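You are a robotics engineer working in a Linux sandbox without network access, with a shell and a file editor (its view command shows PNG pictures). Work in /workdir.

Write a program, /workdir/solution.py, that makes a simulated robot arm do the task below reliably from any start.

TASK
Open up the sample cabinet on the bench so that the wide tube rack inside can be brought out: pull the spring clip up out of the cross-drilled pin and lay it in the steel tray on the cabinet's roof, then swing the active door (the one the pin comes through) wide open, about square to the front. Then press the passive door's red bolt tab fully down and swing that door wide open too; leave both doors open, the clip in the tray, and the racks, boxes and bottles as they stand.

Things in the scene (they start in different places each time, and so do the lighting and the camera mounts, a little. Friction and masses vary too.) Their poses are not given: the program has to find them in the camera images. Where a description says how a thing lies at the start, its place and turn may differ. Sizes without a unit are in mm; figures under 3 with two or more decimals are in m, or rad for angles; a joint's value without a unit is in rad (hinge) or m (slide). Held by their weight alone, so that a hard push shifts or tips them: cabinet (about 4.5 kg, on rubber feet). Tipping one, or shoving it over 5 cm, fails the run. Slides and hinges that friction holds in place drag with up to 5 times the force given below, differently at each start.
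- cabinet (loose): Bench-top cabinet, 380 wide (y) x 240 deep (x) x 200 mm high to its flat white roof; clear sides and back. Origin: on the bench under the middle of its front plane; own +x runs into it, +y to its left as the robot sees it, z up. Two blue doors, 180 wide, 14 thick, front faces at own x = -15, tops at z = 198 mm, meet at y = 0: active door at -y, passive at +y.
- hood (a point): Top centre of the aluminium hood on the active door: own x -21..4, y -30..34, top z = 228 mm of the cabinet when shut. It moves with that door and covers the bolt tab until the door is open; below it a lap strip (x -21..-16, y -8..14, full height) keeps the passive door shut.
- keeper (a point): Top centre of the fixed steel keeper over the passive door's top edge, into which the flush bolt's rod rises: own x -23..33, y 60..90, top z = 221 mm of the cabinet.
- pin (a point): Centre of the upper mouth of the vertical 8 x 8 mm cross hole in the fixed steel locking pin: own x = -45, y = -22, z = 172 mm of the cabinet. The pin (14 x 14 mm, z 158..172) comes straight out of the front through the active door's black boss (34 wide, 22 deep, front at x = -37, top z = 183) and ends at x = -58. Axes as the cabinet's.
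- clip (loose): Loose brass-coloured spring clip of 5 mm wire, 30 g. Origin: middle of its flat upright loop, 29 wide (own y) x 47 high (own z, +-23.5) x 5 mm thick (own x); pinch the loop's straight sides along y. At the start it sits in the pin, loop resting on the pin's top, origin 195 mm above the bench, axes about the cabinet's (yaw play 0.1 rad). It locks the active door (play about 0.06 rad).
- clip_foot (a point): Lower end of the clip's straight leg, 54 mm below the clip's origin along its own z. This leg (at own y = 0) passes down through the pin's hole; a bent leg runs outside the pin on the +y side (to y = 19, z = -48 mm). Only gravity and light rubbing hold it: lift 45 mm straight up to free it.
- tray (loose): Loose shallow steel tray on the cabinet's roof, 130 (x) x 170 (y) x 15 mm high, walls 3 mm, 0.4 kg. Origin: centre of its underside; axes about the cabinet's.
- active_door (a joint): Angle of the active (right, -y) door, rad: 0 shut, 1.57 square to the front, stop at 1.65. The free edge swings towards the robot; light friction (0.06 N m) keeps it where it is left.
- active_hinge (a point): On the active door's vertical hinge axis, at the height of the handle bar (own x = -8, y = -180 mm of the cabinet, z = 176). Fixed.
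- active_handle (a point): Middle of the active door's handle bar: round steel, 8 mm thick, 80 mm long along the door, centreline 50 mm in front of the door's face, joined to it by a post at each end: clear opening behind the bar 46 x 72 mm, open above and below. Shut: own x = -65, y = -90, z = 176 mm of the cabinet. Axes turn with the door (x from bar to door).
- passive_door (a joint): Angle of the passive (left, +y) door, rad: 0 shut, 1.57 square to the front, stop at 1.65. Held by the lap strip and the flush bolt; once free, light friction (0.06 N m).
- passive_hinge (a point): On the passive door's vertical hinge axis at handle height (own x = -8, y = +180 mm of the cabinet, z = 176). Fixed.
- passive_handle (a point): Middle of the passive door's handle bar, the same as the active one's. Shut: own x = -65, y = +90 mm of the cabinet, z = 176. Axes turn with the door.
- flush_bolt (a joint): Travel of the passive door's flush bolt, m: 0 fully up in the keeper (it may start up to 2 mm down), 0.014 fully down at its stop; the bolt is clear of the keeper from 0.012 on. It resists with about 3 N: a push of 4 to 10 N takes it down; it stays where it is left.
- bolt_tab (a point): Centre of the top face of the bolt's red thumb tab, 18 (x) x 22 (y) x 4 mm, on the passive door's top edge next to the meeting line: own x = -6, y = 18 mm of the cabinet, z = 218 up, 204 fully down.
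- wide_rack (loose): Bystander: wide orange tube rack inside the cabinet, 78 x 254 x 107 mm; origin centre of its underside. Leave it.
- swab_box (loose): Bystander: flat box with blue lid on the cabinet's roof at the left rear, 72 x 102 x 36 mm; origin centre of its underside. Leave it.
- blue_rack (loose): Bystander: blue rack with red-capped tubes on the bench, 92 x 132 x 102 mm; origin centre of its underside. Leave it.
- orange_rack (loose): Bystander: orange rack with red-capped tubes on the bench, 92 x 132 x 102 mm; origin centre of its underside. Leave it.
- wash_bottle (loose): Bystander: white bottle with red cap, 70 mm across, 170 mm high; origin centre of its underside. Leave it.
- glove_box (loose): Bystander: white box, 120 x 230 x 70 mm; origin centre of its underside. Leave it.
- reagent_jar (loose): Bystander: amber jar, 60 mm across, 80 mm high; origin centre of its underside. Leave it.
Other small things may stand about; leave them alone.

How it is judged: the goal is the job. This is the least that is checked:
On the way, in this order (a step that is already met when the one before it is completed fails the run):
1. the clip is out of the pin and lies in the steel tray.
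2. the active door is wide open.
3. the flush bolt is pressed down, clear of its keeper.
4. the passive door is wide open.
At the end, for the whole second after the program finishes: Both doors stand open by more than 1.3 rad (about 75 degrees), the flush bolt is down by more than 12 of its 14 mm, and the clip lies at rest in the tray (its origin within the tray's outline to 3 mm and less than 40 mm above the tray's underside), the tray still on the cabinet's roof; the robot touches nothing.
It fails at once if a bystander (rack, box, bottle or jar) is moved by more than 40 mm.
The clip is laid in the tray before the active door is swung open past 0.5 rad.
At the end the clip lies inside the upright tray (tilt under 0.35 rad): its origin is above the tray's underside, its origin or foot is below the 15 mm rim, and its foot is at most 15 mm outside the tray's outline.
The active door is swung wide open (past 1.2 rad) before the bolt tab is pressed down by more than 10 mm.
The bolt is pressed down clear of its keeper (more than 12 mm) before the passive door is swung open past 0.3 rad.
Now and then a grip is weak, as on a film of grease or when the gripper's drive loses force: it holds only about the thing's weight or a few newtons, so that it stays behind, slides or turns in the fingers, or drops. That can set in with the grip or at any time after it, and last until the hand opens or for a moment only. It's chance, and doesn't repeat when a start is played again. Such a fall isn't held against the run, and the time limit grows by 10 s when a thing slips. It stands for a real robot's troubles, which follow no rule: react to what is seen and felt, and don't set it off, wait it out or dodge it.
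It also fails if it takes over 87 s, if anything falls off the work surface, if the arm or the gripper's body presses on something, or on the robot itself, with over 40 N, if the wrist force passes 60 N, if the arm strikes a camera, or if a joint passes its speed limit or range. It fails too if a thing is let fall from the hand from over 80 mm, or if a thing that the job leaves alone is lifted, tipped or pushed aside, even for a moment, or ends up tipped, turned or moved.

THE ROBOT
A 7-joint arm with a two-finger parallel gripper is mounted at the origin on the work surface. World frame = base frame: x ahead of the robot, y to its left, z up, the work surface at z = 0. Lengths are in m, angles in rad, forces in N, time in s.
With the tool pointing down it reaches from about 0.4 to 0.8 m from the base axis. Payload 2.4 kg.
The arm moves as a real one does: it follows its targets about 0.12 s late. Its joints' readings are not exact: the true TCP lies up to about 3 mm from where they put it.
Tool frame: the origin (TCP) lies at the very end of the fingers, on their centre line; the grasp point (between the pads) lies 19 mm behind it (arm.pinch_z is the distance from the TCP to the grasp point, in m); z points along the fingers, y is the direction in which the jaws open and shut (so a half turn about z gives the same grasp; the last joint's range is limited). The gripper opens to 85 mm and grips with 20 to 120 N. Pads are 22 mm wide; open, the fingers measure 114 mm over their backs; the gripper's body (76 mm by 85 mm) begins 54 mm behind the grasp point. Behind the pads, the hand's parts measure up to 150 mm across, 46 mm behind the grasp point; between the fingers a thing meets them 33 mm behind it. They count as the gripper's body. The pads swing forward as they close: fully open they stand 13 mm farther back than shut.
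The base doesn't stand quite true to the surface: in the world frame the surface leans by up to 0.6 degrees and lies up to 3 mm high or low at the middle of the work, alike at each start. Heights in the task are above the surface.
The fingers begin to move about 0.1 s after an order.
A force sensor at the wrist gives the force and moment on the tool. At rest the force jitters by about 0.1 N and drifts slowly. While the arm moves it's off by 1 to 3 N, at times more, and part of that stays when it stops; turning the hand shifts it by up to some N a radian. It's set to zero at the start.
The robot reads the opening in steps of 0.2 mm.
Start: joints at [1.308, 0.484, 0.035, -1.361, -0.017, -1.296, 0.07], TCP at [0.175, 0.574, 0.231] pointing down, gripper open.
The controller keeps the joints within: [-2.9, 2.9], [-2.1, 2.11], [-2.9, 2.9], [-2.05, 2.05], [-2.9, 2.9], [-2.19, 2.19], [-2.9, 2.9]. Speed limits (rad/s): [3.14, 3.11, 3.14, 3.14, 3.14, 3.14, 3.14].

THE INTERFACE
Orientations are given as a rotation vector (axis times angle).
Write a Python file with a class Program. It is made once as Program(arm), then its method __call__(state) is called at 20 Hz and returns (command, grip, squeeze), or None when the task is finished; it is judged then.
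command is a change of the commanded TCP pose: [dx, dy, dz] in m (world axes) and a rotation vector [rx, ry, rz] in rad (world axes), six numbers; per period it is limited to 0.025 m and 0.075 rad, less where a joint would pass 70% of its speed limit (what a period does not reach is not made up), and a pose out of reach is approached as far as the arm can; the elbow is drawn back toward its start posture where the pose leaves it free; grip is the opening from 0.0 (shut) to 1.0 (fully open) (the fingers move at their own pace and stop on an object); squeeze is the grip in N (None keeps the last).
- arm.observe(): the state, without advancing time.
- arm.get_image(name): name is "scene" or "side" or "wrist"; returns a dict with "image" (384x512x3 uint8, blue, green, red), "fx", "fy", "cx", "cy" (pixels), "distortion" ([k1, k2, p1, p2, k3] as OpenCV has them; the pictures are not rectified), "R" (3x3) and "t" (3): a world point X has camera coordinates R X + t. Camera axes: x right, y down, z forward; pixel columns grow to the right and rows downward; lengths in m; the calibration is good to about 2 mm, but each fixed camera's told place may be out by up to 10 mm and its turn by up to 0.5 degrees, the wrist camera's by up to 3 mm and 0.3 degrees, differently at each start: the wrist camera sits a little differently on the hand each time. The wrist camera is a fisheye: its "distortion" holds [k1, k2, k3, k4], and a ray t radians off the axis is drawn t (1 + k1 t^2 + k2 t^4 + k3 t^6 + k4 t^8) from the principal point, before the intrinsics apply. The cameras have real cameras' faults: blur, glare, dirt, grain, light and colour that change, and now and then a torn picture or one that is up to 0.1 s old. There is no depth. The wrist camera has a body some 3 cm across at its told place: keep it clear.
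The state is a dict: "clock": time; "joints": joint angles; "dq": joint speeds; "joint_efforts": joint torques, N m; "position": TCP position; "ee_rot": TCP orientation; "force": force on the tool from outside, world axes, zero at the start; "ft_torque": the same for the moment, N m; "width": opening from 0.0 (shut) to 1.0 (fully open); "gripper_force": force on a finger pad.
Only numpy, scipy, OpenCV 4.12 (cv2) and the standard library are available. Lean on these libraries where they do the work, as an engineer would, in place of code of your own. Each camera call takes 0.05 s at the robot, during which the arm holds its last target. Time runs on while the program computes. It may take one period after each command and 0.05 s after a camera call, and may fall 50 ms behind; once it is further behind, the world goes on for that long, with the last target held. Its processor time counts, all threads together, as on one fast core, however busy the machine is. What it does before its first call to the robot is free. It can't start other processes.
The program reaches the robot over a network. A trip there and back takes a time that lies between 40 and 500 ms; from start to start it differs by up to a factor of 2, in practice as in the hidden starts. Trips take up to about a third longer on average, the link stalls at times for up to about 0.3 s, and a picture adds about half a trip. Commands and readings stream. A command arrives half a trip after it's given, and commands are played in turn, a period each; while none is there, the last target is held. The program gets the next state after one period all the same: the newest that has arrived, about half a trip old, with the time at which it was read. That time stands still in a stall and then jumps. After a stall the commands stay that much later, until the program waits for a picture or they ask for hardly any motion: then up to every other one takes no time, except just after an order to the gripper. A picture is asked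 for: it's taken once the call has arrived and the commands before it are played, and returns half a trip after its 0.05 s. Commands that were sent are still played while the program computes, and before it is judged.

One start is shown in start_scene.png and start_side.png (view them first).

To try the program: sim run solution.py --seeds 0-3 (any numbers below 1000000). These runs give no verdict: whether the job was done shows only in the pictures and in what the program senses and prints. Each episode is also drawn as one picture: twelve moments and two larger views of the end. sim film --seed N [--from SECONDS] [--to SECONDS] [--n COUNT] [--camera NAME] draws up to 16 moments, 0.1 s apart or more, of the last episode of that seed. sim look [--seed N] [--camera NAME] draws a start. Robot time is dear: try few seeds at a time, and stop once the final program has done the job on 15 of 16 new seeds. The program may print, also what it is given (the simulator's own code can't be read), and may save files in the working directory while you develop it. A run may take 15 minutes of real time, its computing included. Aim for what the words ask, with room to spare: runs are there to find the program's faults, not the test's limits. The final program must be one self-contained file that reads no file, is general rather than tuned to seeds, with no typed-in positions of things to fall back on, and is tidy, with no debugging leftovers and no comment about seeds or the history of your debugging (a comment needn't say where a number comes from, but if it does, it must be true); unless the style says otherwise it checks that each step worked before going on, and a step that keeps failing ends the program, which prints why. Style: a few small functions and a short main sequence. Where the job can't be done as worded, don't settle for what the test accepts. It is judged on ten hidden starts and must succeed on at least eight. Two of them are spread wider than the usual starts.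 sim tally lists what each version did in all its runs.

View /workdir/start_scene.png

View /workdir/start_side.png

```bash
cd /workdir; ls -la; sim --help; sim run --help; sim film --help; sim look --help; nproc; python3 -c "import numpy,scipy,cv2;print(numpy.__version__,scipy.__version__,cv2.__version__)"
```

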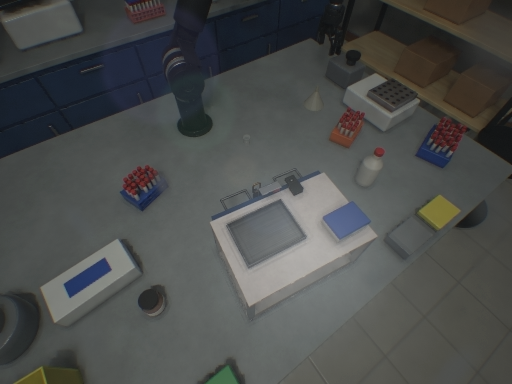

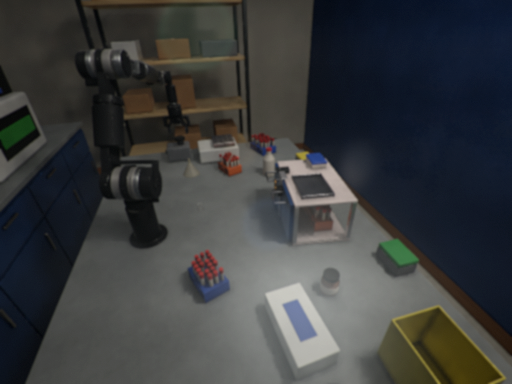

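```text
total 440
drwxr-xr-x  3 agent agent   4096 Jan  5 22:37 .
drwxr-xr-x 23 root  root    4096 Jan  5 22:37 ..
drwxr-xr-x  2 agent agent   4096 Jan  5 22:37 pics
-rw-r--r--  1 agent agent 211786 Jan  1  1970 start_scene.png
-rw-r--r--  1 agent agent 224155 Jan  1  1970 start_side.png
usage: sim [-h] {run,look,film,tally} ...

positional arguments:
  {run,look,film,tally}

options:
  -h, --help            show this help message and exit
usage: sim run [-h] [--seeds SEEDS] [--film] program

positional arguments:
  program

options:
  -h, --help     show this help message and exit
  --seeds SEEDS
  --film
usage: sim film [-h] [--seed SEED] [--from START] [--to STOP] [--n N]
                [--camera CAMERA]

options:
  -h, --help       show this help message and exit
  --seed SEED
  --from START
  --to STOP
  --n N
  --camera CAMERA
usage: sim look [-h] [--seed SEED] [--camera CAMERA]

options:
  -h, --help       show this help message and exit
  --seed SEED
  --camera CAMERA
4
2.3.5 1.16.1 4.12.0
```

```bash
cd /workdir; for s in 0 1 2 3 4 5; do sim look --seed $s; done; sim look --seed 0 --camera wrist; ls pics; sim tally
```

```text
picture: /workdir/pics/look_1.png
picture: /workdir/pics/look_2.png
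picture: /workdir/pics/look_3.png
picture: /workdir/pics/look_4.png
picture: /workdir/pics/look_5.png
picture: /workdir/pics/look_6.png
picture: /workdir/pics/look_7.png
look_1.png
look_2.png
look_3.png
look_4.png
look_5.png
look_6.png
look_7.png
no runs yet
```

```bash
cd /workdir; python3 -c "
import cv2,numpy as np
im=[cv2.imread(f'pics/look_{i}.png') for i in range(1,8)]
print([i.shape for i in im])
cv2.imwrite('m.png',np.vstack([np.hstack(im[0:3]),np.hstack(im[3:6])]))"
```

View /workdir/m.png

View /workdir/pics/look_7.png

```text
[(384, 512, 3), (384, 512, 3), (384, 512, 3), (384, 512, 3), (384, 512, 3), (384, 512, 3), (384, 512, 3)]
```

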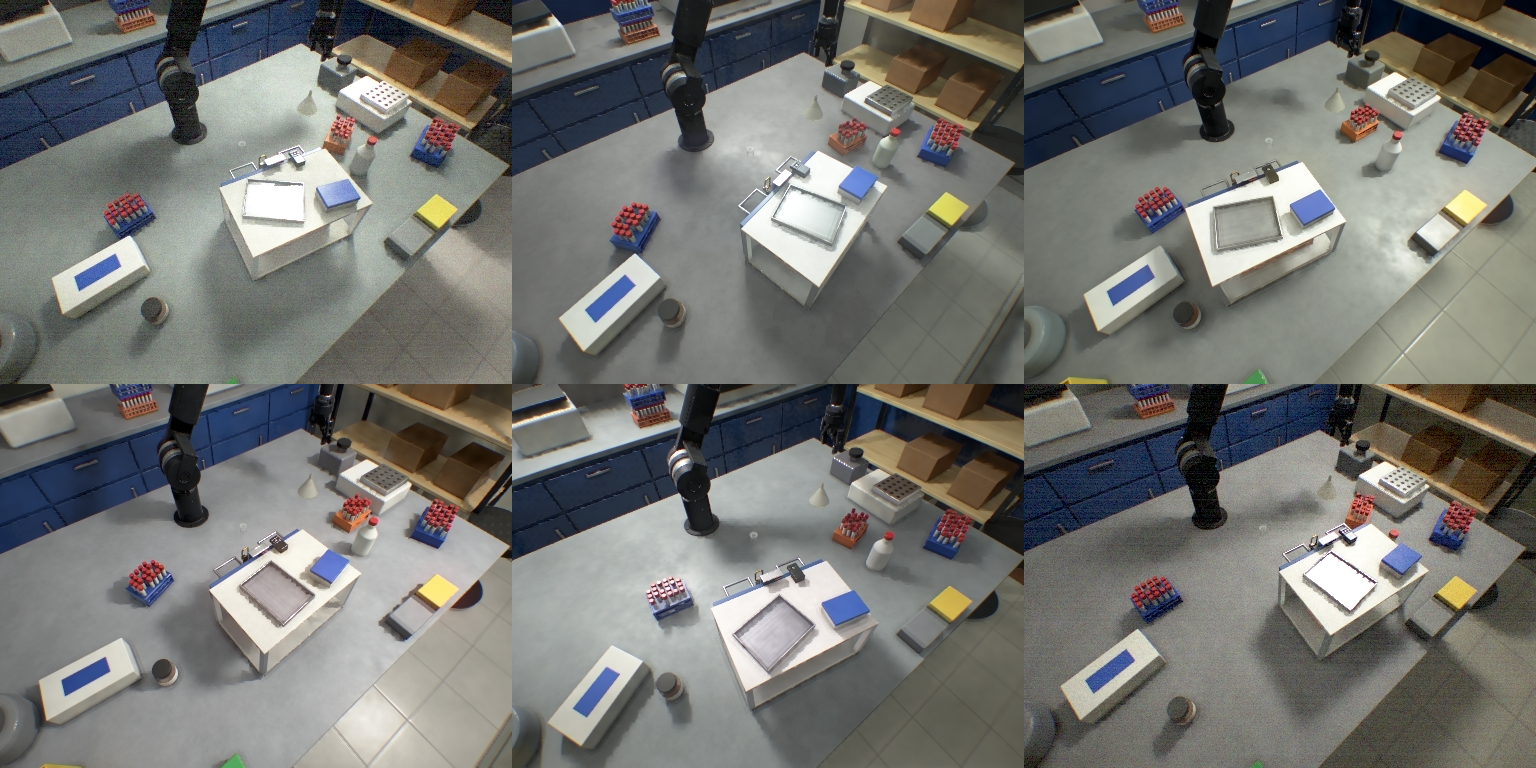

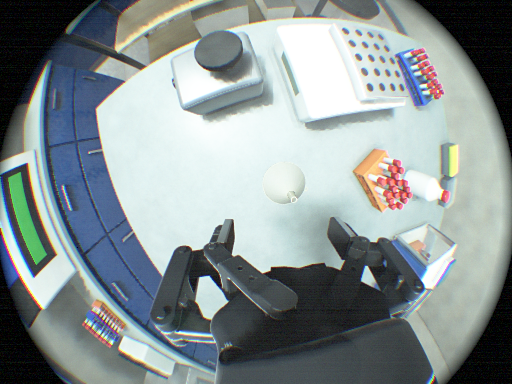

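```bash
cd /workdir; mkdir -p data; cat > probe0.py <<'E'
import numpy as np, pickle, time
from scipy.spatial.transform import Rotation as Ro
np.set_printoptions(precision=4,suppress=True,linewidth=150)
class Program:
    def __init__(s,arm):
        s.arm=arm; s.g=s.run()
    def __call__(s,st):
        s.st=st
        return next(s.g,None)
    def run(s):
        print(s.st, s.arm.pinch_z,[a for a in dir(s.arm) if a[0]!='_'])
        out={}
        for n in ('scene','side','wrist'):
            im=s.arm.get_image(n); out[n]=im
            print(n,{k:v for k,v in im.items() if k!='image'}, -np.array(im['R']).T@im['t'], s.arm.observe()['clock'])
        R=Ro.from_rotvec(s.st['ee_rot']).as_matrix(); print(R)
        print('cam in tool',R.T@(-np.array(im['R']).T@im['t']-s.st['position']), R.T@np.array(im['R']).T)
        pickle.dump(out,open('data/p0_%d.pkl'%(time.time()*1000),'wb'))
        for i in range(20):
            yield [0,0,0.01 if i<10 else 0,0,0,0],1.0,None
            print(s.st['clock'],s.st['position'])
E
time sim run probe0.py --seeds 0; ls data
```

```text
seed 0: ran (3.14 s)
  peaks (forces smoothed over 0.04 s; joint_speed as a share of its limit): {'wrist_N': 1.42, 'joint_speed': 0.15}
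  printed:
    {'clock': 0.0, 'joints': array([ 1.3077,  0.4855,  0.0354, -1.3611, -0.017 , -1.2965,  0.0701]), 'dq': array([-0.0033, -0.0016, -0.0032,  0.0002,  0.0018,  0.0055,  0.0004]), 'joint_efforts': array([ -0.1555, -35.2491,  -1.5872,  16.6299,  -0.6288,   0.002 ,   0.01  ]), 'position': array([0.1754, 0.5737, 0.2306]), 'ee_rot': array([ 2.5248,  1.8683, -0.0016]), 'force': array([0., 0., 0.]), 'ft_torque': array([-0.0014, -0.0009, -0.0021]), 'gripper_force': 0.0, 'width': 1.0} 0.0187 ['PlanningError', 'get_image', 'observe', 'pinch_z']
    scene {'fx': 272.512, 'fy': 271.776, 'cx': 253.12399999999997, 'cy': 185.908, 'distortion': array([ 0.057, -0.05 ,  0.   ,  0.   ,  0.   ]), 'R': array([[ 0.6132,  0.7899,  0.0016],
           [ 0.6357, -0.4922, -0.5947],
           [-0.4689,  0.3657, -0.804 ]]), 't': array([-0.2898, -0.2305,  1.2564])} [ 0.9134 -0.3439  0.8735] 0.175
    side {'fx': 266.97142857142853, 'fy': 266.97142857142853, 'cx': 258.7, 'cy': 196.52857142857144, 'distortion': array([-0.0309,  0.    ,  0.    ,  0.    ,  0.    ]), 'R': array([[ 0.9696, -0.2447,  0.0005],
           [-0.1263, -0.5024, -0.8553],
           [ 0.2096,  0.8293, -0.5181]]), 't': array([-0.4978,  0.1787,  1.135 ])} [ 0.2673 -0.9732  0.7412] 0.4333
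    wrist {'fx': 171.12800000000001, 'fy': 171.40800000000002, 'cx': 257.668, 'cy': 187.348, 'distortion': array([-0.0183, -0.0067,  0.0014, -0.0001]), 'R': array([[ 0.9563, -0.2924, -0.    ],
           [-0.2798, -0.9151,  0.2905],
           [-0.085 , -0.2778, -0.9569]]), 't': array([0.0207, 0.5351, 0.5538])} [0.177  0.6495 0.3745] 0.675
    [[ 0.2923  0.9563 -0.0004]
     [ 0.9563 -0.2923 -0.0011]
     [-0.0012 -0.0001 -1.    ]]
    cam in tool [ 0.0728 -0.0207 -0.144 ] [[-0.0001 -0.9572 -0.2893]
     [ 1.     -0.0001 -0.    ]
     [-0.     -0.2893  0.9572]]
    0.7167 [0.1754 0.5737 0.2306]
    0.7917 [0.1754 0.5737 0.2306]
    0.825 [0.1754 0.5737 0.2306]
    0.8917 [0.1754 0.5738 0.2307]
    0.9333 [0.1753 0.5733 0.2318]
    0.975 [0.1752 0.5726 0.2355]
    1.0333 [0.1751 0.5728 0.245 ]
    1.0833 [0.1751 0.5735 0.2551]
    1.1333 [0.1751 0.574  0.2656]
    1.1667 [0.1752 0.5741 0.2725]
    1.225 [0.1751 0.5742 0.2843]
    1.2833 [0.1751 0.5742 0.296 ]
    1.3333 [0.1751 0.5742 0.306 ]
    1.375 [0.1751 0.5742 0.3143]
    1.4417 [0.1753 0.575  0.3257]
    1.4833 [0.1755 0.5754 0.3295]
    1.5333 [0.1754 0.575  0.331 ]
    1.5917 [0.1753 0.5743 0.3309]
    1.6333 [0.1753 0.574  0.3309]
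    1.6833 [0.1753 0.5739 0.3309]
seed 0 drawn, picture: /workdir/pics/film_1_0.png
1 run
p0_1799188680734.pkl

real	0m4.990s
user	0m0.024s
sys	0m0.000s
```

```bash
cd /workdir; cat > t1.py <<'E'
import cv2,numpy as np,pickle,glob
d=pickle.load(open(glob.glob('data/p0*')[0],'rb'))['scene']
ims=[d['image']]+[cv2.imread(f'pics/look_{i}.png') for i in range(2,7)]+[cv2.imread('start_scene.png')]*2
xs=np.arange(.25,1.05,.002);ys=np.arange(-.45,.45,.002)
X,Y=np.meshgrid(xs,ys);P=np.stack([X,Y,0*X+.2],-1).reshape(-1,3)
K=np.array([[d['fx'],0,d['cx']],[0,d['fy'],d['cy']],[0,0,1]])
uv=cv2.projectPoints(P,cv2.Rodrigues(d['R'])[0],d['t'],K,d['distortion'])[0].reshape(*X.shape,2).astype('f4')
o=[cv2.remap(i,uv,None,cv2.INTER_CUBIC) for i in ims]
cv2.imwrite('m.png',np.vstack([np.hstack(o[:4]),np.hstack(o[4:])]))
E
python3 t1.py
```

View /workdir/m.png

View /workdir/pics/film_1_0.png

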